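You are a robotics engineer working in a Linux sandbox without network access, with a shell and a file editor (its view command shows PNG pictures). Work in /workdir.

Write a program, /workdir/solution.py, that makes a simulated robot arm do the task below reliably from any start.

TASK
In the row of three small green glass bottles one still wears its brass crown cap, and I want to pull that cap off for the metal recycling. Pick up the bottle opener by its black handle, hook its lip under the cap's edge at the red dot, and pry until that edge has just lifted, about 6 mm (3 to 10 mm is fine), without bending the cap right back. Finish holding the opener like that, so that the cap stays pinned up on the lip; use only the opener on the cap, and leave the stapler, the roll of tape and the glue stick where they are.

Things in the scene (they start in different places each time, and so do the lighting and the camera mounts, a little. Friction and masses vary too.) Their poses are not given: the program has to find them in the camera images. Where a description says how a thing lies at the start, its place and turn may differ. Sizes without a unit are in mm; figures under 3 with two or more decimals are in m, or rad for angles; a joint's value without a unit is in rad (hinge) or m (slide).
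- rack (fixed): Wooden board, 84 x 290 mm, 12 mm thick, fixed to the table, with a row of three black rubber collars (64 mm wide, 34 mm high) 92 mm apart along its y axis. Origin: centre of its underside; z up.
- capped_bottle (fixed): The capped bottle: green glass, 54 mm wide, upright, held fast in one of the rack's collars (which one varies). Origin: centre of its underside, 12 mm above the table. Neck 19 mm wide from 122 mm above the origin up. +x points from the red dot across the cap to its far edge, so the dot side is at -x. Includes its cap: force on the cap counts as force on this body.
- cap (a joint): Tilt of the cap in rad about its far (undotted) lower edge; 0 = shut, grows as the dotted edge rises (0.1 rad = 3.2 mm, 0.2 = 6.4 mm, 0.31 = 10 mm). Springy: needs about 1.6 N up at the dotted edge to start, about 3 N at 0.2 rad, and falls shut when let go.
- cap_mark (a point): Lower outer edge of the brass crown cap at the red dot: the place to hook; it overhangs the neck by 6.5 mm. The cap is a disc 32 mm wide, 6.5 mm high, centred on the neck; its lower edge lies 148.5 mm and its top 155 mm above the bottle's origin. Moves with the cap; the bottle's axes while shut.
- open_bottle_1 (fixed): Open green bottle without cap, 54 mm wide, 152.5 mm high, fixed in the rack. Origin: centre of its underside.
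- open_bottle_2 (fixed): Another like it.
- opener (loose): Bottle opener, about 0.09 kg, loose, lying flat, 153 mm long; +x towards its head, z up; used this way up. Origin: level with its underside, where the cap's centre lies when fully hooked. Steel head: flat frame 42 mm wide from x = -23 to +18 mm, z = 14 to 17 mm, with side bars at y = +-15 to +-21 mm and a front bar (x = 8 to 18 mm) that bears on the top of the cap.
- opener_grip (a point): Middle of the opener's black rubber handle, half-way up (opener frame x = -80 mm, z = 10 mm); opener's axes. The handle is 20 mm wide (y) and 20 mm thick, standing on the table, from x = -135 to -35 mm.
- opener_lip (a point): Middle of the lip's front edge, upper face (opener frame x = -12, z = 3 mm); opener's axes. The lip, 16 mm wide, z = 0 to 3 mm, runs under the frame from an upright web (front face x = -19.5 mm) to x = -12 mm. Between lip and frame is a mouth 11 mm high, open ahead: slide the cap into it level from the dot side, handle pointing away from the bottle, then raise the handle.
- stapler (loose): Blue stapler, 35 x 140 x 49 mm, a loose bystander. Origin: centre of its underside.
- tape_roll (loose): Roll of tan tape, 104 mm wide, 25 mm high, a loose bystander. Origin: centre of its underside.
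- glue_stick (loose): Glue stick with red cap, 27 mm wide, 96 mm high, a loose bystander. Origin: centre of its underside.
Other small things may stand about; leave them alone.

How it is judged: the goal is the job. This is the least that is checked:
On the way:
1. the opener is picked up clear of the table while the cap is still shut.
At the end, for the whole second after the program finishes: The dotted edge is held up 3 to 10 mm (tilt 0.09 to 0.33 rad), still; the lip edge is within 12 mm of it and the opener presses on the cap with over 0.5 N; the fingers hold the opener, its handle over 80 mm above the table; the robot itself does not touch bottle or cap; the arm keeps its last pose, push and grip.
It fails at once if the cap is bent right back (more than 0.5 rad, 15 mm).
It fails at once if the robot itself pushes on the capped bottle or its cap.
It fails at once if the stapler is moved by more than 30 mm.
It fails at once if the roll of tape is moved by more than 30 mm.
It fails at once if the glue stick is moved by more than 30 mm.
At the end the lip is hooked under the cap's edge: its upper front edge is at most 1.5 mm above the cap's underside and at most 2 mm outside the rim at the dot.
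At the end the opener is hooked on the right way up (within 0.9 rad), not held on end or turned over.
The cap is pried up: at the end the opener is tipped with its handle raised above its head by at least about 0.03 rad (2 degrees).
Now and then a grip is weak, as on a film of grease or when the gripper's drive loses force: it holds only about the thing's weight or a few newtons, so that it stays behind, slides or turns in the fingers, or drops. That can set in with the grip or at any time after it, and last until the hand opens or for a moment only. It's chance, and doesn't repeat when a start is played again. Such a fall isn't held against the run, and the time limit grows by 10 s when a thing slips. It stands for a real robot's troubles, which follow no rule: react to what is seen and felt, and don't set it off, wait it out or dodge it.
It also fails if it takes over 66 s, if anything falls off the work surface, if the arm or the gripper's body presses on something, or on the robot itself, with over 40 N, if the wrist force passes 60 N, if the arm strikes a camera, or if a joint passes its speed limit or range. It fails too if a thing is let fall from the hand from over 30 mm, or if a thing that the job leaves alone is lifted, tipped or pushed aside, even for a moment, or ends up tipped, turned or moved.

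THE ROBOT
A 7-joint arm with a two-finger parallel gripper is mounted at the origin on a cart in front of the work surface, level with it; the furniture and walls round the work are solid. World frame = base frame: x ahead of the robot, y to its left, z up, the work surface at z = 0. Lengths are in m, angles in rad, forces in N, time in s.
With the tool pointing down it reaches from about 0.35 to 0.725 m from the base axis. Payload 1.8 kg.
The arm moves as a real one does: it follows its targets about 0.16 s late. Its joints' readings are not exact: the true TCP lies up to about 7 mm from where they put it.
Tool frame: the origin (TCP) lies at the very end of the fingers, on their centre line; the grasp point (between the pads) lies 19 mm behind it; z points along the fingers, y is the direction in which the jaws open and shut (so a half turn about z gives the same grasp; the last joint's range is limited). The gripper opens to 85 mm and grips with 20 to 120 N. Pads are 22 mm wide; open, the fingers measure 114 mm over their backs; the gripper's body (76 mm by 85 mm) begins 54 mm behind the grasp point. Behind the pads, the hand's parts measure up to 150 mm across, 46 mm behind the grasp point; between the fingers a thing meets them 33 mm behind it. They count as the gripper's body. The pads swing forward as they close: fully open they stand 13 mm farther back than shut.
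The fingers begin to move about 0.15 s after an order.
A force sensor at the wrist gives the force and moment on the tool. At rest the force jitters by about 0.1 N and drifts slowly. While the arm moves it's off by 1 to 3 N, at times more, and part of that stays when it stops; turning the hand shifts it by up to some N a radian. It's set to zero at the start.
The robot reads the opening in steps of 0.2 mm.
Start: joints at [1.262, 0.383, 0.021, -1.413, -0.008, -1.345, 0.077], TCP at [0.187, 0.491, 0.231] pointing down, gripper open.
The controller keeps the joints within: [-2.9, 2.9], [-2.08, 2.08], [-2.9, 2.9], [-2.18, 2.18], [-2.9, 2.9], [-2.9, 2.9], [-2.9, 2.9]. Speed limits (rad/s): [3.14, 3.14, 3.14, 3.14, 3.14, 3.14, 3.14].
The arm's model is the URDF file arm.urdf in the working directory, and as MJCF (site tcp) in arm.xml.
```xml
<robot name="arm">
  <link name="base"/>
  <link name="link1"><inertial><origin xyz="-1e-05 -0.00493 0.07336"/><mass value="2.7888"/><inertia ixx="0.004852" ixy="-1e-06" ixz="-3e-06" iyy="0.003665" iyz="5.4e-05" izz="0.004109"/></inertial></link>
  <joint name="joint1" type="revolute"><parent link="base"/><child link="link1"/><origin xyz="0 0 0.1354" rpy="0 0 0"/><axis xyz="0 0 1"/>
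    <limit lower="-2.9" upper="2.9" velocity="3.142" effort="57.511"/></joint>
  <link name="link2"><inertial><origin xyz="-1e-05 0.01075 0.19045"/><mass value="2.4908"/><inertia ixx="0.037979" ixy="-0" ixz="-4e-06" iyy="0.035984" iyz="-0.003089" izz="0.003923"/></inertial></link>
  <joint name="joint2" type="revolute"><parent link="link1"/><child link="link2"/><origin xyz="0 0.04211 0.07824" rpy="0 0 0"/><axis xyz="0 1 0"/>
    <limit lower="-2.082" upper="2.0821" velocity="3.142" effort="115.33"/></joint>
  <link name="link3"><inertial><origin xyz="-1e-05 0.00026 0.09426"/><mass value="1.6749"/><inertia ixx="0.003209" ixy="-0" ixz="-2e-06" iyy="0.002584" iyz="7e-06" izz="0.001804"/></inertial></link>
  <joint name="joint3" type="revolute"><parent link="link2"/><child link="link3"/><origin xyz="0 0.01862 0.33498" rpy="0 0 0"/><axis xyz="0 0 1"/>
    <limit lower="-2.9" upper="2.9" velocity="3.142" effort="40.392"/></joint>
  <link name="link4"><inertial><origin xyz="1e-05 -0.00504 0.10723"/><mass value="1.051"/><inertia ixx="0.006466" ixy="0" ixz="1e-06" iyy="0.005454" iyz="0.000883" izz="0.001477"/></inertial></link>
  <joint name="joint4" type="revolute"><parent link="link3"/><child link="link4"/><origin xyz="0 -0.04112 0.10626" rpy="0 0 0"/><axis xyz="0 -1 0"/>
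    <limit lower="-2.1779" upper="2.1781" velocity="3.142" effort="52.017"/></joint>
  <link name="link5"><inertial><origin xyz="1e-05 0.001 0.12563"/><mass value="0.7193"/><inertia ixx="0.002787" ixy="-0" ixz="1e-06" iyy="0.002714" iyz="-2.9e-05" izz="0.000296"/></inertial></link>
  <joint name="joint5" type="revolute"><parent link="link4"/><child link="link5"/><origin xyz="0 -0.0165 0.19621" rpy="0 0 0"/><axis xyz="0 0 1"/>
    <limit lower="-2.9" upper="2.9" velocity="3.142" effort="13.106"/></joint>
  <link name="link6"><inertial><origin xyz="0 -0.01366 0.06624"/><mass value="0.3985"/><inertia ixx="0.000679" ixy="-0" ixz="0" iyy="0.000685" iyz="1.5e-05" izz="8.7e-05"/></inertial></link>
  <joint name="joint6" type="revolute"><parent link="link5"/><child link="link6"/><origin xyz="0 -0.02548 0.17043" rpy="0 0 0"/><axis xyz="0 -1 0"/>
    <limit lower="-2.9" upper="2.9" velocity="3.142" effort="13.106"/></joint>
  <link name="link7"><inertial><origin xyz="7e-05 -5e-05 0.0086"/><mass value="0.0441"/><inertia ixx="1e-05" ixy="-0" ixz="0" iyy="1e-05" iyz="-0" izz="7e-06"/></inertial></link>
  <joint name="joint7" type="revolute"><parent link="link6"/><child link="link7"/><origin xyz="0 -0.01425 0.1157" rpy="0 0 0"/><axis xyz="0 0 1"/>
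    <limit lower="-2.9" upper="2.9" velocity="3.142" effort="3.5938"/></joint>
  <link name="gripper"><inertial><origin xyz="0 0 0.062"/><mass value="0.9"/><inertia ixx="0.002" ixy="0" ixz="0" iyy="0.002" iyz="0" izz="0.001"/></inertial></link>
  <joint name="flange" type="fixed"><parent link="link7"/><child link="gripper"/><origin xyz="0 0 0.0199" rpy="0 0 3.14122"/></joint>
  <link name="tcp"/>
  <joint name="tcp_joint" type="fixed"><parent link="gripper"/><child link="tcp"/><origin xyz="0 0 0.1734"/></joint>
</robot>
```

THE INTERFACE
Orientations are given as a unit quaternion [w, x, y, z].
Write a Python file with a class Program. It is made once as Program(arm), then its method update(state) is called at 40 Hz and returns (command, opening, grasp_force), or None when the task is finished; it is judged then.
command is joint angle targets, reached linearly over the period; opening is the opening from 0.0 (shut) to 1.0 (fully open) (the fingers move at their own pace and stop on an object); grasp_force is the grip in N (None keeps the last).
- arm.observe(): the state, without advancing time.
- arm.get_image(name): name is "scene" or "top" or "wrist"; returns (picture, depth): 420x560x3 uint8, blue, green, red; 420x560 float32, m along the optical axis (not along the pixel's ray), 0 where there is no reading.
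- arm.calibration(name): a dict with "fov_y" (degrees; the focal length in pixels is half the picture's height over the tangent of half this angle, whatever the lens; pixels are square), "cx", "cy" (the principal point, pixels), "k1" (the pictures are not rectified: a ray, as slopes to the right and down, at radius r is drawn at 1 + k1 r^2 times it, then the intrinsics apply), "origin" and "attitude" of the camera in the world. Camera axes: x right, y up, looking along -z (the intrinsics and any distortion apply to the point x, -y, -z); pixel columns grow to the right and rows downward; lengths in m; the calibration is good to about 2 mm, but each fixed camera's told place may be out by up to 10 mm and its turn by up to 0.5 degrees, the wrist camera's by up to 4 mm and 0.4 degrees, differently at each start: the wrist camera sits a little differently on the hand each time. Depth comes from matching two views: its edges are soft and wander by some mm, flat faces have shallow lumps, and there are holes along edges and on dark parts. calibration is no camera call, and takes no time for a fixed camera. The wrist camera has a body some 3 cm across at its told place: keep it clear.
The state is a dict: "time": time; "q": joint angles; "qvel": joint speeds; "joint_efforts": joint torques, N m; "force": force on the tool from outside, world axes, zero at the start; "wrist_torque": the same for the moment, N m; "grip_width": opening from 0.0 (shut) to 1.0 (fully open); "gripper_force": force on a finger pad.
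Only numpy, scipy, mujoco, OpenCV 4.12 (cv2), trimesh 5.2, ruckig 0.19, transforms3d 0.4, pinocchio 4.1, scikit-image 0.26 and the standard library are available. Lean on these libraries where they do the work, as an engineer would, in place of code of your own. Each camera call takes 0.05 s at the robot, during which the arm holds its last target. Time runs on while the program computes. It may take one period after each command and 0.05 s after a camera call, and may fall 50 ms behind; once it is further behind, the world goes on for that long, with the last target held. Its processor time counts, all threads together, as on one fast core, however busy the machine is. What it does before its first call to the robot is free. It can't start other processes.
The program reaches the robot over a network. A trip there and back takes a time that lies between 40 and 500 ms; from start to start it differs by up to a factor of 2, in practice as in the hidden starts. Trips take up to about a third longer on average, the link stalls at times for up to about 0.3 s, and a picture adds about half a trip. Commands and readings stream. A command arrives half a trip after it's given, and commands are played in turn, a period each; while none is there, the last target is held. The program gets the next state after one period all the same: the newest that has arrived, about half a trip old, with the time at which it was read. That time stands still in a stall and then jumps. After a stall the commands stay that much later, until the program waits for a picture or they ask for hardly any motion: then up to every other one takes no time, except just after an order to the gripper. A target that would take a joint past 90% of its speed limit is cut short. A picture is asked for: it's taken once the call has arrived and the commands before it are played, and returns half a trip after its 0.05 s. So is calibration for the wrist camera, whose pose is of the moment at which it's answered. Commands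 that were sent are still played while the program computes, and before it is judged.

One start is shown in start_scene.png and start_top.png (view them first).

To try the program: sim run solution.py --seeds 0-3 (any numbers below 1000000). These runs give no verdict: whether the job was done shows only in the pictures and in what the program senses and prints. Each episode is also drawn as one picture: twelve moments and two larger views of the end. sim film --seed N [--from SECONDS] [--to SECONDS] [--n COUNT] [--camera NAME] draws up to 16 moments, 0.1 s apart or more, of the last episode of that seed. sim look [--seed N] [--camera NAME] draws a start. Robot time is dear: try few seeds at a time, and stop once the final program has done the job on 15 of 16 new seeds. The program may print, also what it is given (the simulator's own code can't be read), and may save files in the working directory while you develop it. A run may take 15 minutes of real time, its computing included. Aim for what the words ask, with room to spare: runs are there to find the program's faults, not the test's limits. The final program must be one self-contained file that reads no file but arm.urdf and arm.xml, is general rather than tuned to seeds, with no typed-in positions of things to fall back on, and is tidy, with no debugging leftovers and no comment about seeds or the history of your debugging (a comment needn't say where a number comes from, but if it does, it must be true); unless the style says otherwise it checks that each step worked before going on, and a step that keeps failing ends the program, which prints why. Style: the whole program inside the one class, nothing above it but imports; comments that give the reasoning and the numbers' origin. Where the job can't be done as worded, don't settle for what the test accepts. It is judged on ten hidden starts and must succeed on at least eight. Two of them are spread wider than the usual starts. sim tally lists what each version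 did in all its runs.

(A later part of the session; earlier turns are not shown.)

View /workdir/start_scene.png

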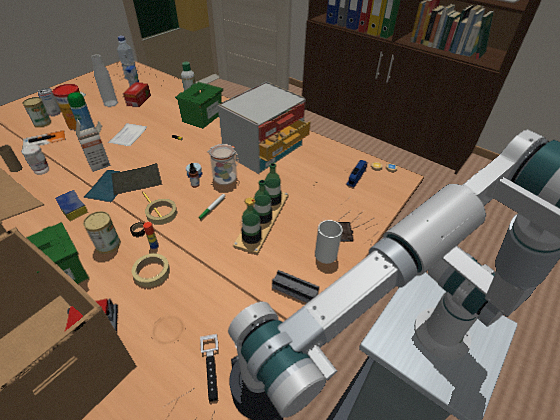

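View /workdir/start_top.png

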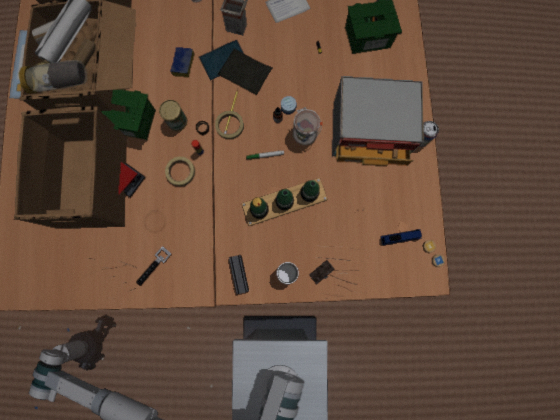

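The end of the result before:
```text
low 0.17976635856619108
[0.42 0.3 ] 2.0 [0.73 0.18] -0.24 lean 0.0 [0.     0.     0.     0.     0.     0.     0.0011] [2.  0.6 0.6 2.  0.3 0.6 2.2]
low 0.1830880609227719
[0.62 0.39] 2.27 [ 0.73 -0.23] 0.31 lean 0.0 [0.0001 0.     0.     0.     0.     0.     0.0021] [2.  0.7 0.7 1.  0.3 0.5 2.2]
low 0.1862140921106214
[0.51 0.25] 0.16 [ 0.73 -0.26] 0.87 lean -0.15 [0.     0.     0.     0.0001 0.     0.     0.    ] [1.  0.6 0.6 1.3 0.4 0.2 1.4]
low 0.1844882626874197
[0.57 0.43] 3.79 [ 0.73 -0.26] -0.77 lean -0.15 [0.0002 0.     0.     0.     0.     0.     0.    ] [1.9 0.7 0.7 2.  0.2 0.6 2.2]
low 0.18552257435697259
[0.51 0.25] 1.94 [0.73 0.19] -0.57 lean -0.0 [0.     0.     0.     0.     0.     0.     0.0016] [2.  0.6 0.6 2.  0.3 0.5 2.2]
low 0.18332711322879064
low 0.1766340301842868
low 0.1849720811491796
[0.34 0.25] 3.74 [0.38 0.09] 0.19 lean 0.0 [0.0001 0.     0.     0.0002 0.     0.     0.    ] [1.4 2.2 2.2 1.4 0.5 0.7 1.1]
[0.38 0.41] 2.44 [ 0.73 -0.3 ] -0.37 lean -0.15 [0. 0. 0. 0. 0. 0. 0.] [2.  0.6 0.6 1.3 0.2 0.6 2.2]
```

```bash
cd /workdir; sed -n 1,420p solution.py; awk 'length>110{print FILENAME": "FNR": "length}' solution.py
```

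```text
import cv2
import mujoco
import numpy as np
import ruckig
from scipy import ndimage
from scipy.optimize import least_squares
from scipy.spatial.transform import Rotation


class Program:
    """Picks up the bottle opener, hooks it under the crown cap and pries.

    The top camera finds things roughly. The opener is then gripped with its head under the
    wrist camera, so that one picture shows both head and cap. Every fine move is worked out
    from their relative pose in such a picture, in which the errors of the joint readings and
    of the camera mount (together more than the mouth's play of +-2.25 mm) cancel.

    Poses are 4x4 matrices; lengths are in m. The cap's frame has its origin in the centre of
    its underside, and x pointing away from the dot. A positive pitch lowers a frame's +x end:
    it raises the opener's handle and the cap's dotted edge. Steps that take time are
    generators that yield once a control period.
    """

    PERIOD = 0.025
    JOINT_RANGE = np.array([2.9, 2.08, 2.9, 2.18, 2.9, 2.9, 2.9])
    JOINT_SPEED = [1.0, 1.0, 1.0, 1.2, 1.5, 1.5, 2.0]  # under two thirds of the limits
    JOINT_ACCELERATION = [2.0, 2.0, 2.0, 2.5, 3.0, 3.0, 4.0]

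    # The opener's upward faces as (x from, x to, y from, y to, z), from its description;
    # the rear bar and the shank were measured with the wrist camera.
    FACES = 1e-3 * np.array([
        (8, 18, -21, 21, 17),      # front bar
        (-23, 18, 15, 21, 17),     # side bar
        (-23, 18, -21, -15, 17),   # side bar
        (-23, -18, -21, 21, 17),   # rear bar
        (-19.5, -12, -8, 8, 3),    # lip
        (-35, -23, -8, 8, 14),     # shank
        (-135, -35, -10, 10, 20),  # handle
    ])
    LIP_TOP, MOUTH = 0.003, 0.011
    BALANCE = -0.064    # x of its centre of mass, from the wrist's moment on lifting it

    # The cap, from its description. Its top is 12 + 155 mm above the table.
    CAP_RADIUS, CAP_HEIGHT, CAP_TOP = 0.016, 0.0065, 0.167
    DOT_RADIUS = 0.0083  # centre of the cap to centre of the dot, measured with the wrist camera
    LIFT = 0.006        # what is asked for
    SHORT = 0.0005      # of fully hooked: leaves 3 mm to the neck and 3.5 mm of lip under the rim
    # With the rim on the lip, the front bar meets the cap's far edge when the opener is tipped
    # 0.143 rad more than the cap: 32 sin(a) + 6.5 cos(a) = 11, the mouth. Half of that leaves
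    # 2 mm of air under the bar. A cap clamped between lip and bar of a rigidly held opener can
    # kick the wrist past its speed limit, so the arm takes the fulcrum's load instead.
    SEAT_ANGLE = 0.07
    GIVE = 0.0007       # of the arm, about 4 N/mm stiff, under the cap's 3 N

    # The half-open hand as boxes (lowest corner, highest corner) in the tool frame, a little
    # larger than described: pads, finger links, body, camera, wrist.
    HAND = 1e-3 * np.array([
        ((-14, -40, -45), (14, 40, 0)),
        ((-22, -75, -110), (22, 75, -35)),
        ((-45, -46, -200), (45, 46, -68)),
        ((40, -45, -180), (92, 45, -120)),
        ((-60, -60, -350), (60, 60, -170)),
    ])
    HALF_OPEN = 0.53     # 45 mm: 12 mm to spare on each side of the handle
    GRIP_FORCE = 100.0
    CARRY_HEIGHT = 0.2   # of the fingertips: over 30 mm above the bottles
    LOOK_HEIGHT = 0.11   # from here the wrist camera sees the whole opener past the fingers
    ATTEMPTS = 6

    class Setback(Exception):
        """A step did not work; the opener is to be gripped anew."""

    class WeakGrip(Exception):
        """The fingers' force has fallen away."""

    class Failure(Exception):
        """The job cannot go on."""

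    class View:
        """A picture with its camera's pose, and the world point seen in each pixel."""

        def __init__(self, picture, depth, lens, rays, pose):
            self.picture, self.depth, self.lens, self.pose = picture, depth, lens, pose
            self.valid = depth > 0
            self.points = Program.moved(pose, rays * depth[..., None])

        def project(self, points):
            """Pixel (column, row) and depth at which world points would be seen."""
            local = Program.moved(np.linalg.inv(self.pose), points)
            slope = local[..., :2] / np.maximum(local[..., 2:], 1e-3)
            slope = slope * (1 + self.lens["k1"] * (slope ** 2).sum(-1, keepdims=True))
            return slope * self.lens["focal"] + (self.lens["cx"], self.lens["cy"]), local[..., 2]

        def confirms(self, points, tolerance):
            """Which world points the depth picture shows a surface at."""
            pixel, depth = self.project(points)
            column = np.clip(np.rint(pixel[..., 0]).astype(int), 0, self.depth.shape[1] - 1)
            row = np.clip(np.rint(pixel[..., 1]).astype(int), 0, self.depth.shape[0] - 1)
            return np.abs(self.depth[row, column] - depth) < tolerance

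    def __init__(self, arm):
        self.arm = arm
        self.model = mujoco.MjModel.from_xml_path("arm.xml")
        self.data = mujoco.MjData(self.model)
        self.cameras = {}
        self.state = None
        self.target = None     # joint targets last sent
        self.speed = np.zeros(7)  # of the targets
        self.opening = 1.0
        self.held = None       # the opener's pose in the tool frame, as last seen
        self.watch = None      # check of the grip that is made every period
        self.cap = None        # pose of the shut cap
        self.engaged = False   # whether the head is at the cap
        self.obstacles = None  # points on everything that stands on the table
        # A 2 mm grid of points on the steel faces, 1 mm in from their edges.
        self.head_points = np.array([
            (x, y, z) for x0, x1, y0, y1, z in self.FACES[:-1]
            for x in np.arange(x0 + 0.001, x1 - 0.0009, 0.002)
            for y in np.arange(y0 + 0.001, y1 - 0.0009, 0.002)])
        self.steps = self.job()

    def update(self, state):
        self.state = state
        if self.target is None:
            self.target = np.array(state["q"], float)
        before = self.target
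        try:
            next(self.steps)
        except StopIteration:
            return None
        except self.Failure as reason:
            self.say(f"Giving up: {reason}.")
            return None
        self.speed = (self.target - before) / self.PERIOD
        return self.target.copy(), self.opening, self.GRIP_FORCE

    def say(self, text):
        print(f"[{self.state['time']:5.1f} s] {text}")

    # ---------------------------------------------------------------- the job

    def job(self):
        park = self.fk(self.target)  # out of the top camera's way
        view = self.look("top")
        rough = self.find_opener(view)
        if rough is None:
            raise self.Failure("the top camera shows no opener")
        self.cap = self.find_cap(view)
        self.obstacles = self.find_obstacles(view, rough)
        lying = free_place = yield from self.inspect(rough)
        # The wrist camera's fix on the opener corrects the top camera's offset.
        shift = self.pose((*(lying - rough)[:2, 3], 0))
        self.obstacles, self.cap = self.moved(shift, self.obstacles), shift @ self.cap
        for _ in range(self.ATTEMPTS):
            try:
                yield from self.grip(lying)
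                for step in (self.lift, self.approach, self.hook, self.pry):
                    yield from self.persist(step)
                return
            except self.Setback as reason:
                self.say(f"Setback: {reason}.")
            yield from self.let_go(free_place)
            lying = yield from self.search(park, table=free_place[2, 3])
        raise self.Failure(f"no success in {self.ATTEMPTS} attempts")

    def persist(self, step):
        """Runs a step. If the grip weakens it stops, and only goes on if the grip is sound again."""
        for _ in range(3):
            try:
                self.watch = self.check_firm
                yield from step()
                return
            except self.WeakGrip:
                self.watch = self.check_holding
                yield from self.halt()
                if self.weak():
                    break
                self.say("The grip faltered; looking at the opener.")
                yield from self.see_held()
        raise self.Setback("the grip is weak")

    def inspect(self, rough):
        """Hovers over the opener's rough pose and returns its exact one."""
        self.opening = self.HALF_OPEN
        grasp = self.plan_grasp(rough)
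        yield from self.travel(self.at_height(grasp, self.CARRY_HEIGHT))
        for height in (self.LOOK_HEIGHT, self.CARRY_HEIGHT):
            yield from self.glide(self.at_height(grasp, height))
            lying = self.locate((yield from self.still_view()), grasp, reach=0.13)
            if lying is not None:
                return lying
        raise self.Failure("the wrist camera does not show the opener lying right way up")

    def grip(self, lying):
        grasp = self.plan_grasp(lying)
        if not self.is_over(grasp):
            yield from self.glide(self.at_height(self.fk(self.target), self.CARRY_HEIGHT))
            lying = yield from self.inspect(lying)
            grasp = self.plan_grasp(lying)
        yield from self.glide(self.pose((0, 0, 0.025)) @ grasp)
        if not (yield from self.glide(grasp, speed=0.06, force_limit=8)):
            self.say("The fingers met something on the way down.")
            yield from self.glide(self.pose((0, 0, 0.002)) @ self.fk(self.state["q"]))
        yield from self.settle()
        self.opening = 0.0
        self.held = np.linalg.inv(self.fk(self.state["q"])) @ lying
        yield from self.wait_for(lambda: not self.weak(), 1.0)
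        yield from self.wait(0.1)
        self.check_holding()

    def lift(self):
        tool = self.fk(self.target)
        if tool[2, 3] < 0.025:
            # A first short lift shows whether the opener comes along, before it can fall far.
            yield from self.glide(self.pose((0, 0, 0.02)) @ tool, speed=0.08)
            yield from self.see_held()
            self.say("Opener picked up.")
        yield from self.glide(self.at_height(tool, self.CARRY_HEIGHT))

    def approach(self):
        """Brings the opener in front of the dot, level, with its mouth at the cap's height."""
        camera = (np.linalg.inv(self.held) @ self.cameras["wrist"][2])[:3, 3]
        # If the rough pose is too far out for the first look, a higher one takes in more.
        for height, margin in ((self.CARRY_HEIGHT, 0.011), (self.CARRY_HEIGHT + 0.06, 0.025)):
            # The cap is to show just beyond the front bar's edge (x = 18 mm, z = 17 mm).
            hidden = 0.018 + (0.018 - camera[0]) * (height - self.CAP_TOP + 0.017) / (camera[2] - 0.017)
            above = self.cap @ self.pose((-hidden - self.CAP_RADIUS - margin, 0, 0))
            yield from self.travel(self.at_height(above @ np.linalg.inv(self.held), height))
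            seen = self.fit_cap((yield from self.see_held()), whole=True)
            if seen is not None:
                break
        else:
            raise self.Failure("the wrist camera does not show the cap with its red dot")
        self.cap = seen[0]
        # The front bar stops 4 mm short of the cap, which the camera then still sees whole.
        yield from self.place(self.level(-0.038), speed=0.1)

    def hook(self):
        """Slides the mouth over the cap, advancing only while it is seen to be lined up."""
        # A stop with the lip 5 mm short of the rim is the last chance to correct the height.
        stops = [-0.009, -self.SHORT]
        for _ in range(9):
            opener, _ = yield from self.measure()
            along = opener[0, 3]
            error = np.linalg.inv(self.level(along)) @ opener
            # In height this allows half the mouth's play.
            lined_up = (abs(error[2, 3]) < 0.0011 and abs(error[1, 3]) < 0.0025
                        and Rotation.from_matrix(error[:3, :3]).magnitude() < 0.07
                        and abs(self.pitch_of(error)) < 0.025)
            if lined_up and abs(along - stops[-1]) < 0.0012:
                self.say("Lip hooked under the cap.")
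                return
            if lined_up:
                along = stops[0] if along < stops[0] - 0.003 else stops[-1]
            self.engaged = True
            yield from self.place(self.level(min(along, stops[-1])), speed=0.05, force_limit=8)
        raise self.Setback("the opener does not line up with the cap")

    def pry(self):
        """Raises the handle, turning about the front bar, until the edge is up by LIFT."""
        self.watch = self.check_holding  # from here on the cap itself shows if the grip will do
        # A first third shows that the edge comes up with the lip.
        yield from self.place(self.pose((0, 0, self.GIVE)) @ self.pried(self.LIFT / 3), speed=0.05)
        _, lift = yield from self.measure()
        if lift < 0.0006:
            raise self.Setback("the cap does not come up with the lip")
        goal = self.pried(self.LIFT)
        for _ in range(4):
            yield from self.place(goal, speed=0.04)
            _, lift = yield from self.measure()
            if abs(lift - self.LIFT) > 0.0012:
                continue
            # A second look shows that it stays so: neither cap nor grip is creeping.
            opener, later = yield from self.measure()
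            lip = self.moved(np.linalg.inv(goal) @ opener, np.array([-0.012, 0, self.LIP_TOP]))
            if abs(later - lift) < 0.0007 and lip[0] > -0.0135:  # at least 2 mm under the rim
                handle = self.pitch_of(opener)
                self.say(f"Done: edge up by {later * 1e3:.1f} mm, handle raised by {handle:.2f} rad.")
                return
        raise self.Setback("the cap does not stay pried up")

    def level(self, along):
        """The opener's pose in the cap's frame with the cap's edge in the middle of the mouth."""
        return self.pose((along, 0, -self.LIP_TOP - (self.MOUTH - self.CAP_HEIGHT) / 2))

    def pried(self, lift):
        """The opener's pose in the shut cap's frame when it holds the edge up by this much."""
        hinge = self.pose((self.CAP_RADIUS, 0, 0), pitch=np.arcsin(lift / (2 * self.CAP_RADIUS)))
        rim = hinge @ self.pose((-2 * self.CAP_RADIUS, 0, 0), pitch=self.SEAT_ANGLE)
        return rim @ self.pose((self.CAP_RADIUS - self.SHORT, 0, -self.LIP_TOP))

    def place(self, goal, speed, force_limit=15):
        """Moves the opener from where it was last seen to a pose in the shut cap's frame."""
        step = self.cap @ goal @ np.linalg.inv(self.fk(self.state["q"]) @ self.held)
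        # The step is added to the target, not to the reading, which makes up for the give of
        # the arm under load and for joints that stick.
        if not (yield from self.glide(step @ self.fk(self.target), speed, force_limit, self.held)):
            raise self.Setback("the opener ran into something")

    def measure(self):
        """Looks at opener and cap; returns the opener's pose in the cap's frame, and the lift."""
        for _ in range(3):
            view = yield from self.see_held()
            opener = self.fk(self.state["q"]) @ self.held
            seen = self.fit_cap(view, whole=(np.linalg.inv(self.cap) @ opener)[0, 3] < -0.036)
            if seen is not None:
                self.cap, tilt = seen
                return np.linalg.inv(self.cap) @ opener, 2 * self.CAP_RADIUS * np.sin(tilt)
        raise self.Setback("the wrist camera does not show the cap's red dot")

    # ---------------------------------------------------------------- grip and recovery

    def holding(self):
        """Whether the fingers have stopped on something about as wide as the handle (0.235)."""
        return self.opening == 0.0 and 0.15 < self.state["grip_width"] < 0.32

    def weak(self):
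        return self.state["gripper_force"] < 0.5 * self.GRIP_FORCE

    def check_holding(self):
        if not self.holding():
            raise self.Setback("the opener is not in the fingers")

    def check_firm(self):
        self.check_holding()
        if self.weak():
            raise self.WeakGrip

    def update_held(self, view):
        """Finds the opener's pose in the hand anew. False if the picture does not show it."""
        tool = self.fk(self.state["q"])
        opener = self.fit_opener(view, tool @ self.held)
        if opener is None:
            opener = self.fit_opener(view, self.find_slipped(view, tool))
        if opener is not None:
            self.held = np.linalg.inv(tool) @ opener
        return opener is not None

    def see_held(self):
        """Checks that the opener sits well and still in the hand; returns the view."""
        for _ in range(2):
            before = self.held
            view = yield from self.still_view()
            if not self.update_held(view):
                raise self.Setback("the opener's head is not where the hand should hold it")
            # The pads must be wholly on the handle and cover 9 mm of its height, and the hand
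            # must lean little enough for the camera to see the cap.
            hand = np.linalg.inv(self.held)
            if not (-0.11 < hand[0, 3] < -0.044 and hand[2, 3] < 0.011 and -0.45 < self.lean() < 0.25):
                raise self.Setback("the opener has slipped in the fingers")
            slip = np.linalg.inv(before) @ self.held
            if abs(slip[2, 3]) < 0.001 and abs(slip[0, 3]) < 0.002 and abs(self.pitch_of(slip)) < 0.02:
                return view
        raise self.Setback("the opener keeps moving in the fingers")

    def lean(self):
        """The hand's pitch when the opener in it is level."""
        return self.pitch_of(np.linalg.inv(self.held) @ self.pose(roll=np.pi))

    def let_go(self, free_place):
        """Backs away from the cap, and lays the opener down if the hand still has it."""
        self.watch = None
        yield from self.halt()
        if self.engaged:
            yield from self.unhook()
        if self.holding():
            self.watch = self.check_holding
            try:
                yield from self.lay_down(free_place)
            except self.Setback as reason:
                self.say(f"While laying it down: {reason}.")
            self.watch = None
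            yield from self.halt()
        self.opening = self.HALF_OPEN
        yield from self.wait_for(lambda: self.state["grip_width"] > self.HALF_OPEN - 0.05, 1.5)

    def unhook(self):
        """Lowers the cap and draws the lip out level, so that going up cannot bend the cap back."""
        along = (np.linalg.inv(self.cap) @ self.fk(self.target) @ self.held)[0, 3]
        for stop in (min(along, -self.SHORT), -0.04):
            goal = self.cap @ self.level(stop) @ np.linalg.inv(self.held)
            yield from self.glide(goal, speed=0.08, force_limit=15, pivot=self.held)
        self.engaged = False

    def lay_down(self, free_place):
        """Lowers the opener to the table: where it is, or else where it was first found."""
        table = free_place[2, 3]
        tool = self.fk(self.target)
        if tool[2, 3] > table + 0.04:
            upright = self.pose(tool[:3, 3], yaw=self.yaw_of(tool), roll=np.pi)
            room = np.linalg.norm(self.obstacles[:, :2] - tool[:2, 3], axis=1).min()
            if room < 0.1 or self.solve(self.at_height(upright, table)) is None:
                upright = free_place @ self.pose((self.BALANCE, 0, 0), roll=np.pi)
                if not self.is_over(upright):
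                    yield from self.glide(self.at_height(tool, self.CARRY_HEIGHT))
                    yield from self.travel(self.at_height(upright, self.CARRY_HEIGHT))
            tool = self.at_height(upright, min(self.fk(self.target)[2, 3], table + 0.11))
            yield from self.glide(tool)
            if self.update_held(self.look("wrist")):
                # The hand leans so that the opener comes down level. Up to 0.7 rad its body and
                # the camera stay off the table, which takes out what turn is left.
                tool = tool @ self.pose(pitch=-np.clip(self.lean(), -0.7, 0.7))
                ends = self.moved(tool @ self.held, np.array([(0.018, 0, 0), (-0.135, 0, 0)]))
                drop = min(ends[:, 2].min(), tool[2, 3]) - table - 0.015
                tool = self.pose((0, 0, -max(drop, 0))) @ tool
                yield from self.glide(tool, force_limit=10)
        yield from self.glide(self.at_height(tool, table + 0.003), speed=0.035, force_limit=6)
        yield from self.settle()

    def search(self, park, table):
        """Returns the opener's pose after it was laid down or lost."""
        tool = self.fk(self.target)
        if tool[2, 3] < table + 0.03:
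            # It is likely to lie just where the fingers let it go.
            expected = self.pose((*(tool @ self.held)[:2, 3], table), yaw=self.yaw_of(tool))
            yield from self.glide(self.at_height(tool, table + 0.035))
            lying = self.fit_opener((yield from self.still_view()), expected)
            if lying is not None:
                return lying
        tool = self.at_height(tool, self.LOOK_HEIGHT if tool[2, 3] < self.LOOK_HEIGHT else self.CARRY_HEIGHT)
solution.py: 443: 114
solution.py: 667: 122
solution.py: 674: 114
solution.py: 721: 113
solution.py: 823: 112
```

```bash
cd /workdir; wc -l solution.py; sed -n '420,$p' solution.py
```

```text
848 solution.py
        tool = self.at_height(tool, self.LOOK_HEIGHT if tool[2, 3] < self.LOOK_HEIGHT else self.CARRY_HEIGHT)
        yield from self.glide(tool)
        lying = self.locate((yield from self.still_view()), tool, reach=0.25)
        if lying is not None:
            return lying
        yield from self.glide(self.at_height(tool, self.CARRY_HEIGHT))
        yield from self.travel(park)
        yield from self.settle()
        rough = self.find_opener(self.look("top"))
        if rough is None:
            raise self.Failure("the opener is nowhere to be seen")
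        return (yield from self.inspect(rough))

    def plan_grasp(self, lying):
        """The tool pose on the handle, camera towards the head, that is clear and in reach."""
        near = self.obstacles[np.linalg.norm(self.obstacles[:, :2] - lying[:2, 3], axis=1) < 0.25]
        # Held at its centre of mass it turns least in a weak grip. Leaning the hand back helps
        # to reach a far bottle with the handle raised.
        for lean in (0.0, -0.15, -0.3, 0.2):
            for along in (self.BALANCE, -0.05, -0.08, -0.095):
                # The lowest corner of the 22 mm pads stays 2.5 mm above the table.
                grip = self.pose((along, 0, 0.0025 + 0.011 * abs(lean)), pitch=lean, roll=np.pi)
                grasp = lying @ grip
                poses = (grasp, self.at_height(grasp, self.CARRY_HEIGHT), self.cap @ self.pried(self.LIFT) @ grip)
                if self.is_clear(grasp, near) and all(self.solve(pose) is not None for pose in poses):
                    return grasp
        raise self.Failure("there is no clear grasp on the handle within reach")

    def is_over(self, goal):
        """Whether the hand is so nearly above a pose that it need not go up to get there."""
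        error = self.pose_error(goal, self.target)
        return np.hypot(error[0], error[1]) < 0.04 and abs(error[5]) < 0.4

    def is_clear(self, grasp, obstacles):
        """Whether the hand can come straight down to this pose."""
        sunk = obstacles[None] - np.arange(0, self.CARRY_HEIGHT, 0.03)[:, None, None] * (0, 0, 1)
        local = self.moved(np.linalg.inv(grasp), sunk)[:, :, None]
        inside = ((local > self.HAND[:, 0]) & (local < self.HAND[:, 1])).all(-1)
        return inside.any((0, 2)).sum() < 3  # the depth's edges wander, so one or two may stray in

    # ---------------------------------------------------------------- seeing

    def look(self, name):
        picture, depth = self.arm.get_image(name)
        if name not in self.cameras:
            self.cameras[name] = self.calibrate(name, depth.shape)
        lens, rays, pose = self.cameras[name]
        self.state = self.arm.observe()
        if name == "wrist":
            pose = self.fk(self.state["q"]) @ pose
        return self.View(picture, depth, lens, rays, pose)

    def still_view(self):
        """A wrist picture with the arm at rest; a stall of the link can leave it moving."""
        for _ in range(3):
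            yield from self.settle()
            view = self.look("wrist")
            if self.at_rest(slack=2.5):
                break
        return view

    def calibrate(self, name, shape):
        """Lens, ray of each pixel, and pose (z ahead, y down; the wrist's in the tool frame)."""
        lens = dict(self.arm.calibration(name))
        lens["focal"] = focal = shape[0] / 2 / np.tan(np.radians(lens["fov_y"]) / 2)
        matrix = np.array([[focal, 0, lens["cx"]], [0, focal, lens["cy"]], [0, 0, 1]])
        slopes, _ = cv2.initInverseRectificationMap(
            matrix, np.array([lens["k1"], 0, 0, 0]), np.eye(3), np.eye(3), shape[::-1], cv2.CV_32FC2)
        pose = self.pose(lens["origin"])
        pose[:3, :3] = Rotation.from_quat(lens["attitude"], scalar_first=True).as_matrix() * (1, -1, -1)
        if name == "wrist":
            pose = np.linalg.inv(self.fk(self.arm.observe()["q"])) @ pose
        return lens, np.dstack([slopes, np.ones(shape)]), pose

    @staticmethod
    def fit_plane(points, tolerance):
        """(a, b, c) of z = ax + by + c through most of the points, which are roughly level."""
        terms = np.c_[points[:, :2], np.ones(len(points))]
        plane = np.array([0, 0, np.median(points[:, 2])])
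        for slack in (8, 4, 2, 1, 1):
            near = np.abs(terms @ plane - points[:, 2]) < slack * tolerance
            plane = np.linalg.lstsq(terms[near], points[near, 2], rcond=None)[0]
        return plane

    def table_heights(self, view):
        """The table's plane as this view shows it, and each pixel's height above it."""
        points = view.points[::3, ::3][view.valid[::3, ::3]]
        # A fixed camera's told pose can put the table up to about 20 mm off z = 0.
        plane = self.fit_plane(points[np.abs(points[:, 2]) < 0.025], 0.004)
        return plane, view.points[..., 2] - view.points[..., :2] @ plane[:2] - plane[2]

    def in_reach(self, points):
        """Which points lie ahead of the robot and not far beyond the arm's 0.725 m."""
        return (points[..., 0] > 0.15) & (np.hypot(points[..., 0], points[..., 1]) < 0.8)

    def find_opener(self, view, near=None, reach=None):
        """Matches a black handle with a grey frame, at every turn, in a plan of the table."""
        plane, heights = self.table_heights(view)
        if near is None:
            cell, low, high = 0.003, np.array([0.1, -0.8]), np.array([0.9, 0.8])
        else:
            cell, low, high = 0.002, near[:2, 3] - reach, near[:2, 3] + reach
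        x, y = np.meshgrid(np.arange(low[0], high[0], cell), np.arange(low[1], high[1], cell))
        ground = np.dstack([x, y, plane[0] * x + plane[1] * y + plane[2]])
        pixels = view.project(ground + (0, 0, 0.018))[0].astype(np.float32)  # height of its top
        # What is far above or below the table, such as the black hand, is not the opener. Holes
        # in the depth take the value of the nearest reading.
        nearest = ndimage.distance_transform_edt(~view.valid, return_distances=False, return_indices=True)
        is_low = np.abs(heights[tuple(nearest)] - 0.015) < 0.03
        is_low = cv2.remap(is_low.astype(np.uint8), pixels, None, cv2.INTER_NEAREST) > 0
        if is_low.sum() < 1000:
            return None
        plan = cv2.remap(view.picture, pixels, None, cv2.INTER_LINEAR)
        _, saturation, value = cv2.split(cv2.cvtColor(plan, cv2.COLOR_BGR2HSV).astype(np.float32))
        # Both are judged against the wood, which makes them independent of the lighting.
        black = np.clip((0.55 - value / np.median(value[is_low])) / 0.3, 0, 1) * is_low
        grey = np.clip((0.8 - saturation / np.median(saturation[is_low])) / 0.5, 0, 1) * is_low * (1 - black)

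        offsets = np.arange(-round(0.09 / cell), round(0.09 / cell) + 1) * cell
        dx, dy = np.meshgrid(offsets, offsets)
        best, best_score = None, 1.0  # of a possible 2, the opener scores about 1.6 and clutter 0.85
        for yaw in np.arange(0, 2 * np.pi, np.pi / 30):
            along = dx * np.cos(yaw) + dy * np.sin(yaw) + self.BALANCE
            across = np.abs(dy * np.cos(yaw) - dx * np.sin(yaw))
            handle = (np.abs(along + 0.085) < 0.05) & (across < 0.01)
            by_handle = (np.abs(along + 0.085) < 0.06) & (across < 0.02) & ~handle
            head = (np.abs(along + 0.0025) < 0.0205) & (across < 0.021)
            frame = head & ((across > 0.015) | (along > 0.008) | (along < -0.018))
            by_frame = (np.abs(along + 0.0025) < 0.029) & (across < 0.029) & (across > 0.008) & ~head
            score = sum(cv2.filter2D(layer, -1, np.float32(on / on.sum() - off / off.sum()))
                        for layer, on, off in ((black, handle, by_handle), (grey, frame, by_frame)))
            score *= self.in_reach(ground)
            peak = np.unravel_index(score.argmax(), score.shape)
            if score[peak] > best_score:
                best_score = score[peak]
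                best = self.pose(ground[peak], yaw=yaw) @ self.pose((-self.BALANCE, 0, 0))
        return best

    def locate(self, view, near, reach):
        """The exact pose of the opener, lying right way up, from a wrist picture; or None."""
        rough = self.find_opener(view, near, reach)
        if rough is None:
            return None
        # It lies flat, or after a fall with one end on something low such as the rack's board.
        for end, pitch in ((0.0, 0.0), (-0.135, -0.1), (0.0, 0.1)):
            guess = rough @ self.pose((end, 0, 0), pitch=pitch) @ self.pose((-end, 0, 0))
            lying = self.fit_opener(view, guess)
            if lying is not None:
                return lying
        return None

    def fit_opener(self, view, guess):
        """Fits the opener's upward faces to the wrist camera's depth; None if it is not there."""
        points = view.points[view.valid]
        local = self.moved(np.linalg.inv(guess), points)
        # The head and the handle's front; not the table, nor the fingers beside the handle.
        near = ((np.abs(local - (-0.0095, 0, 0.015)) < (0.0345, 0.028, 0.011)).all(1)
                | (np.abs(local - (-0.07, 0, 0.02)) < (0.026, 0.006, 0.006)).all(1))
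        colours = view.picture[view.valid][near].astype(float)
        local = local[near][np.ptp(colours, axis=1) < 0.3 * colours.max(1) + 8]  # nor brass or glass
        if len(local) < 200:
            return None
        local = local[::len(local) // 1200 + 1]
        # With the faces trimmed by 1 mm, the points along opposite edges pull against each other
        # and centre the fit, even where the depth has lost the edges themselves.
        trim = (0.001, 0.001, 0)
        low, high = self.FACES[:, [0, 2, 4]] + trim, self.FACES[:, [1, 3, 4]] - trim

        def correction(p):
            return self.pose(p[:3], *p[3:])

        def misfit(p):
            moved = self.moved(np.linalg.inv(correction(p)), local)[:, None]
            gaps = moved - np.clip(moved, low, high)
            return gaps[np.arange(len(gaps)), (gaps ** 2).sum(-1).argmin(1)].ravel()

        # The scale of the loss is the depth's noise, about 0.4 mm.
        fit = least_squares(misfit, np.zeros(6), loss="soft_l1", f_scale=0.0004,
                            x_scale=[1, 1, 1, 30, 30, 30], ftol=1e-3, max_nfev=20)
        opener = guess @ correction(fit.x)
        return opener if view.confirms(self.moved(opener, self.head_points), 0.0015).mean() > 0.7 else None

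    def find_slipped(self, view, tool):
        """The best of the poses that the opener can take by turning and sliding between the pads."""
        grip = np.linalg.inv(self.held)[:3, 3] * (1, 1, 0) + (0, 0, 0.01)
        slides = np.mgrid[-0.024:0.025:0.004, 0:1, -0.024:0.007:0.003].reshape(3, -1).T
        points = self.head_points[::4] - grip + slides[:, None]
        turns = [tool @ self.held @ self.pose(grip, pitch=pitch) for pitch in np.arange(-1.0, 1.6, 0.05)]
        scores = np.array([view.confirms(self.moved(turn, points), 0.003).mean(1) for turn in turns])
        turn, slide = np.unravel_index(scores.argmax(), scores.shape)
        return turns[turn] @ self.pose(slides[slide] - grip)

    def find_cap(self, view):
        """The cap's rough pose: the brass patch at a cap's height that has green glass round it."""
        _, heights = self.table_heights(view)
        blue, green, red = cv2.split(view.picture.astype(np.float32) + 1)
        usable = view.valid & self.in_reach(view.points)
        glass = usable & (green > 1.15 * red) & (heights > 0.08) & (heights < self.CAP_TOP + 0.01)
        brass = usable & (red > green) & (red > 1.4 * blue) & (np.abs(heights - self.CAP_TOP) < 0.02)
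        labels, count = ndimage.label(brass)
        best, best_score = None, 10
        for label in range(1, count + 1):
            patch = labels == label
            centre = np.median(view.points[patch], axis=0)
            round_it = np.linalg.norm(view.points[glass][:, :2] - centre[:2], axis=1) < 0.035
            score = min(patch.sum(), round_it.sum())
            if score > best_score:
                best, best_score = patch, score
        if best is None:
            raise self.Failure("the top camera shows no capped bottle")
        # Depth is too rough at this distance, so the pixels' rays are cut at the cap's height.
        best = ndimage.binary_fill_holes(best)
        origin = view.pose[:3, 3]
        rays = view.points[best & view.valid] - origin
        top = np.median(view.points[best, 2] - heights[best]) + self.CAP_TOP
        spots = (origin + rays * (top - origin[2]) / rays[:, 2:])[:, :2]
        centre = spots.mean(0)
        redness = (red / green)[best & view.valid]
        away = centre - spots[redness.argsort()[-3:]].mean(0)  # the dot covers about three pixels
        return self.pose((*centre, self.CAP_TOP - self.CAP_HEIGHT), yaw=np.arctan2(away[1], away[0]))

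    def fit_cap(self, view, whole):
        """The shut cap's pose and its present tilt from a wrist picture, or None.

        The dot gives the place and the plane of the top gives the tilt. The direction of the
        dot is only taken anew when the whole cap is in view.
        """
        local = self.moved(np.linalg.inv(self.cap), view.points)
        # The rough pose may be 30 mm out; the next bottle's neck is 80 mm away.
        near = (view.valid & (np.hypot(local[..., 0], local[..., 1]) < 0.06)
                & (np.abs(local[..., 2] - 0.009) < 0.018))
        blue, green, red = cv2.split(view.picture.astype(np.float32) + 1)
        is_red = near & (red > 2 * green) & (red > 2 * blue)  # red to green: dot 4, brass 1.3
        labels, count = ndimage.label(is_red)
        if count == 0:
            return None
        is_dot = labels == np.bincount(labels[is_red]).argmax()
        if is_dot.sum() < 20:
            return None
        dot = local[is_dot].mean(0)
        is_top = near & (red > 1.25 * blue) & (red > 0.95 * green)
        centre = dot[:2] + (self.DOT_RADIUS, 0)
        if whole:
            # Closing fills holes in the depth; opening strips the teeth, and the blurred edges
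            # of the opener's frame, which lie at the same height and take the wood's colour.
            is_disc = np.uint8(is_top & (np.abs(local[..., 2] - dot[2]) < 0.002))
            for operation, size in ((cv2.MORPH_CLOSE, 3), (cv2.MORPH_OPEN, 15)):
                is_disc = cv2.morphologyEx(is_disc, operation, cv2.getStructuringElement(cv2.MORPH_ELLIPSE, (size, size)))
            disc = local[is_top & (is_disc > 0) & (np.linalg.norm(local - dot, axis=-1) < 0.027)]
            if len(disc) < 500:
                return None
            # The centre of the outline, unlike the mean, is not biased by perspective.
            outline = cv2.moments(cv2.convexHull(np.float32(disc[:, :2] * 1e3)))
            centre = 1e-3 * np.array([outline["m10"], outline["m01"]]) / outline["m00"]
            if not 480 < outline["m00"] < 680 or abs(np.linalg.norm(centre - dot[:2]) - self.DOT_RADIUS) > 0.0015:
                return None  # part of the flat top (550 mm^2 without the teeth) is hidden
        flat = local[is_top & ~is_red & (np.linalg.norm(local[..., :2] - centre, axis=-1) < 0.011)]
        if len(flat) < 100:
            return None
        away = centre - dot[:2]
        plane = self.fit_plane(flat, 0.001)
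        dot[2] = plane @ (*dot[:2], 1)
        yaw = np.arctan2(away[1], away[0])
        tilt = -np.arctan(plane[0] * np.cos(yaw) + plane[1] * np.sin(yaw))
        to_hinge = self.pose((self.DOT_RADIUS + self.CAP_RADIUS, 0, -self.CAP_HEIGHT))
        hinge = self.pose(dot, yaw=yaw, pitch=tilt) @ to_hinge
        return self.cap @ hinge @ self.pose(pitch=-tilt) @ self.pose((-self.CAP_RADIUS, 0, 0)), tilt

    def find_obstacles(self, view, lying):
        _, heights = self.table_heights(view)
        points = np.dstack([view.points[..., :2], heights])
        local = self.moved(np.linalg.inv(lying), view.points)
        is_opener = (np.abs(local - (-0.058, 0, 0)) < (0.087, 0.03, 0.035)).all(-1)  # with 10 mm to spare
        is_hand = np.linalg.norm(points[..., :2] - self.fk(self.state["q"])[:2, 3], axis=-1) < 0.12
        # 10 mm is over three times the depth's noise; above 0.35 m there is only the arm.
        stands = view.valid & (heights > 0.01) & (heights < 0.35) & ~is_opener & ~is_hand
        labels, _ = ndimage.label(stands, np.ones((3, 3)))
        return points[stands & (np.bincount(labels.ravel())[labels] > 3)]  # smaller specks are noise

    # ---------------------------------------------------------------- moving

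    def tick(self):
        yield
        if self.watch:
            self.watch()

    def wait(self, seconds):
        for _ in range(round(seconds / self.PERIOD)):
            yield from self.tick()

    def wait_for(self, condition, seconds):
        for _ in range(round(seconds / self.PERIOD)):
            yield from self.tick()
            if condition():
                return

    def halt(self):
        """Brakes smoothly from whatever move was cut short."""
        speed = self.speed
        periods = int(np.ceil(np.max(np.abs(speed) / self.JOINT_ACCELERATION) / 1.5 / self.PERIOD))
        for share in np.linspace(1, 0, max(periods, 4) + 1)[1:]:
            self.target = np.clip(self.target + share * speed * self.PERIOD, -self.JOINT_RANGE, self.JOINT_RANGE)
            yield from self.tick()

    def settle(self):
        """Waits until the arm has caught up with its target and rests."""
        due = self.state["time"] + 0.25  # the arm follows 0.16 s late, plus the link's delay

        def caught_up():
            # Joints stick a little: up to about 1 mm at the fingertips.
            error = np.linalg.norm(self.pose_error(self.fk(self.target), self.state["q"])[:3])
            return self.state["time"] > due and error < 0.003 and self.at_rest()

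        yield from self.wait_for(caught_up, 1.2)

    def at_rest(self, slack=1.0):
        """The arm's first four joints count most; the wrist's have short levers."""
        return np.all(np.abs(self.state["qvel"]) < slack * np.array([1, 1, 1, 1, 2, 2, 4]) * 0.008)

    def follow(self, start, end, speed, acceleration):
        """Yields the points, a period apart, of a jerk-limited move from rest to rest."""
        count = len(start)
        move, path = ruckig.InputParameter(count), ruckig.Trajectory(count)
        move.current_position, move.target_position = list(start), list(end)
        move.max_velocity, move.max_acceleration = speed, acceleration
        move.max_jerk = [6 * limit for limit in acceleration]
        ruckig.Ruckig(count).calculate(move, path)
        for time in np.arange(self.PERIOD, path.duration + self.PERIOD, self.PERIOD):
            yield np.array(path.at_time(min(time, path.duration))[0])

    def travel(self, goal):
        """A joint move for long ways, kept from sagging so that it stays above the bottles."""
        start, end = self.target, self.solve(goal)
        if end is None:
            raise self.Failure(f"the arm cannot reach {goal[:3, 3].round(3)}")
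        heights = self.fk(start)[2, 3], goal[2, 3]
        for joints in self.follow(start, end, self.JOINT_SPEED, self.JOINT_ACCELERATION):
            share = np.abs(joints - start).sum() / max(np.abs(end - start).sum(), 1e-6)
            self.aim(self.at_height(self.fk(joints), np.interp(share, (0, 1), heights)), joints)
            yield from self.tick()

    def glide(self, goal, speed=0.25, force_limit=25, pivot=None):
        """Moves the tool so that a frame on it runs straight. False if a force stopped it."""
        pivot = np.eye(4) if pivot is None else pivot
        start, end = self.fk(self.target) @ pivot, goal @ pivot
        turn = Rotation.from_matrix(end[:3, :3] @ start[:3, :3].T).as_rotvec()
        # A turn counts as the way of a point 0.15 m out, about the hand's length.
        length = max(np.linalg.norm((end - start)[:3, 3]), 0.15 * np.linalg.norm(turn), 1e-6)
        force = self.state["force"]  # the sensor's zero wanders, so only the change counts
        for way, in self.follow([0.0], [length], [speed], [4 * speed]):
            frame = self.pose(start[:3, 3] + way / length * (end - start)[:3, 3])
            frame[:3, :3] = Rotation.from_rotvec(way / length * turn).as_matrix() @ start[:3, :3]
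            self.aim(frame @ np.linalg.inv(pivot), self.target)
            yield from self.tick()
            if np.linalg.norm(self.state["force"] - force) > force_limit:
                # The targets have run ahead of the arm: take them back to where it stopped.
                for self.target in np.linspace(self.target, self.state["q"], 5)[1:]:
                    yield from self.tick()
                yield from self.tick()
                return False
        return True

    # ---------------------------------------------------------------- kinematics

    def fk(self, joints):
        self.data.qpos[:] = joints
        mujoco.mj_kinematics(self.model, self.data)
        tool = np.eye(4)
        tool[:3, :3], tool[:3, 3] = self.data.site_xmat[0].reshape(3, 3), self.data.site_xpos[0]
        return tool

    def pose_error(self, goal, joints):
        tool = self.fk(joints)
        return np.r_[(goal - tool)[:3, 3], Rotation.from_matrix(goal[:3, :3] @ tool[:3, :3].T).as_rotvec()]

    def solve(self, goal):
        """Elbow-up joints for a tool pose, with room to each limit, or None.

        The last joint lacks a sector of a full turn; there the elbow swings out to make up.
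        """
        limit = self.JOINT_RANGE - (0.1, 0.1, 0.1, 0.04, 0.1, 0.1, 0.15)
        bearing = np.arctan2(goal[1, 3], goal[0, 3])
        twist = (bearing - self.yaw_of(goal) + np.pi) % (2 * np.pi) - np.pi
        guess = np.clip([bearing, 0.6, 0, -1.3, 0, -1.2, twist], 0.01 - limit, limit - 0.01)
        upper = np.r_[limit[:3], -0.45, limit[4:]]  # the elbow stays bent, short of full stretch
        fit = least_squares(lambda q: np.r_[self.pose_error(goal, q), 0.002 * q[2]], guess,
                            bounds=(-limit, upper), xtol=1e-4, max_nfev=30)
        return fit.x if np.abs(fit.fun[:6]).max() < 0.001 else None

    def aim(self, goal, joints):
        """Sets the targets for a tool pose, by damped least squares from joints close to it."""
        jacobian = np.zeros((6, 7))
        limit = self.JOINT_RANGE - 0.02
        for _ in range(3):
            error = self.pose_error(goal, joints)
            mujoco.mj_comPos(self.model, self.data)
            mujoco.mj_jacSite(self.model, self.data, jacobian[:3], jacobian[3:], 0)
            # A joint close to its limit leaves the work to the others.
            weights = np.clip((limit - np.abs(joints)) / 0.2, 0.01, 1) ** 2
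            change = weights * (jacobian.T @ np.linalg.solve(
                (jacobian * weights) @ jacobian.T + 1e-5 * np.eye(6), error))
            joints = np.clip(joints + change, -limit, limit)
        step = joints - self.target
        self.target = self.target + step / max(1, np.abs(step).max() / (2.2 * self.PERIOD))  # 2.2 rad/s at most

    @staticmethod
    def pose(position=(0, 0, 0), yaw=0.0, pitch=0.0, roll=0.0):
        matrix = np.eye(4)
        matrix[:3, :3] = Rotation.from_euler("ZYX", (yaw, pitch, roll)).as_matrix()
        matrix[:3, 3] = position
        return matrix

    @staticmethod
    def moved(pose, points):
        return points @ pose[:3, :3].T + pose[:3, 3]

    @staticmethod
    def at_height(pose, height):
        pose = pose.copy()
        pose[2, 3] = height
        return pose

    @staticmethod
    def yaw_of(pose):
        return np.arctan2(pose[1, 0], pose[0, 0])

    @staticmethod
    def pitch_of(pose):
        return np.arctan2(-pose[2, 0], pose[2, 2])
```

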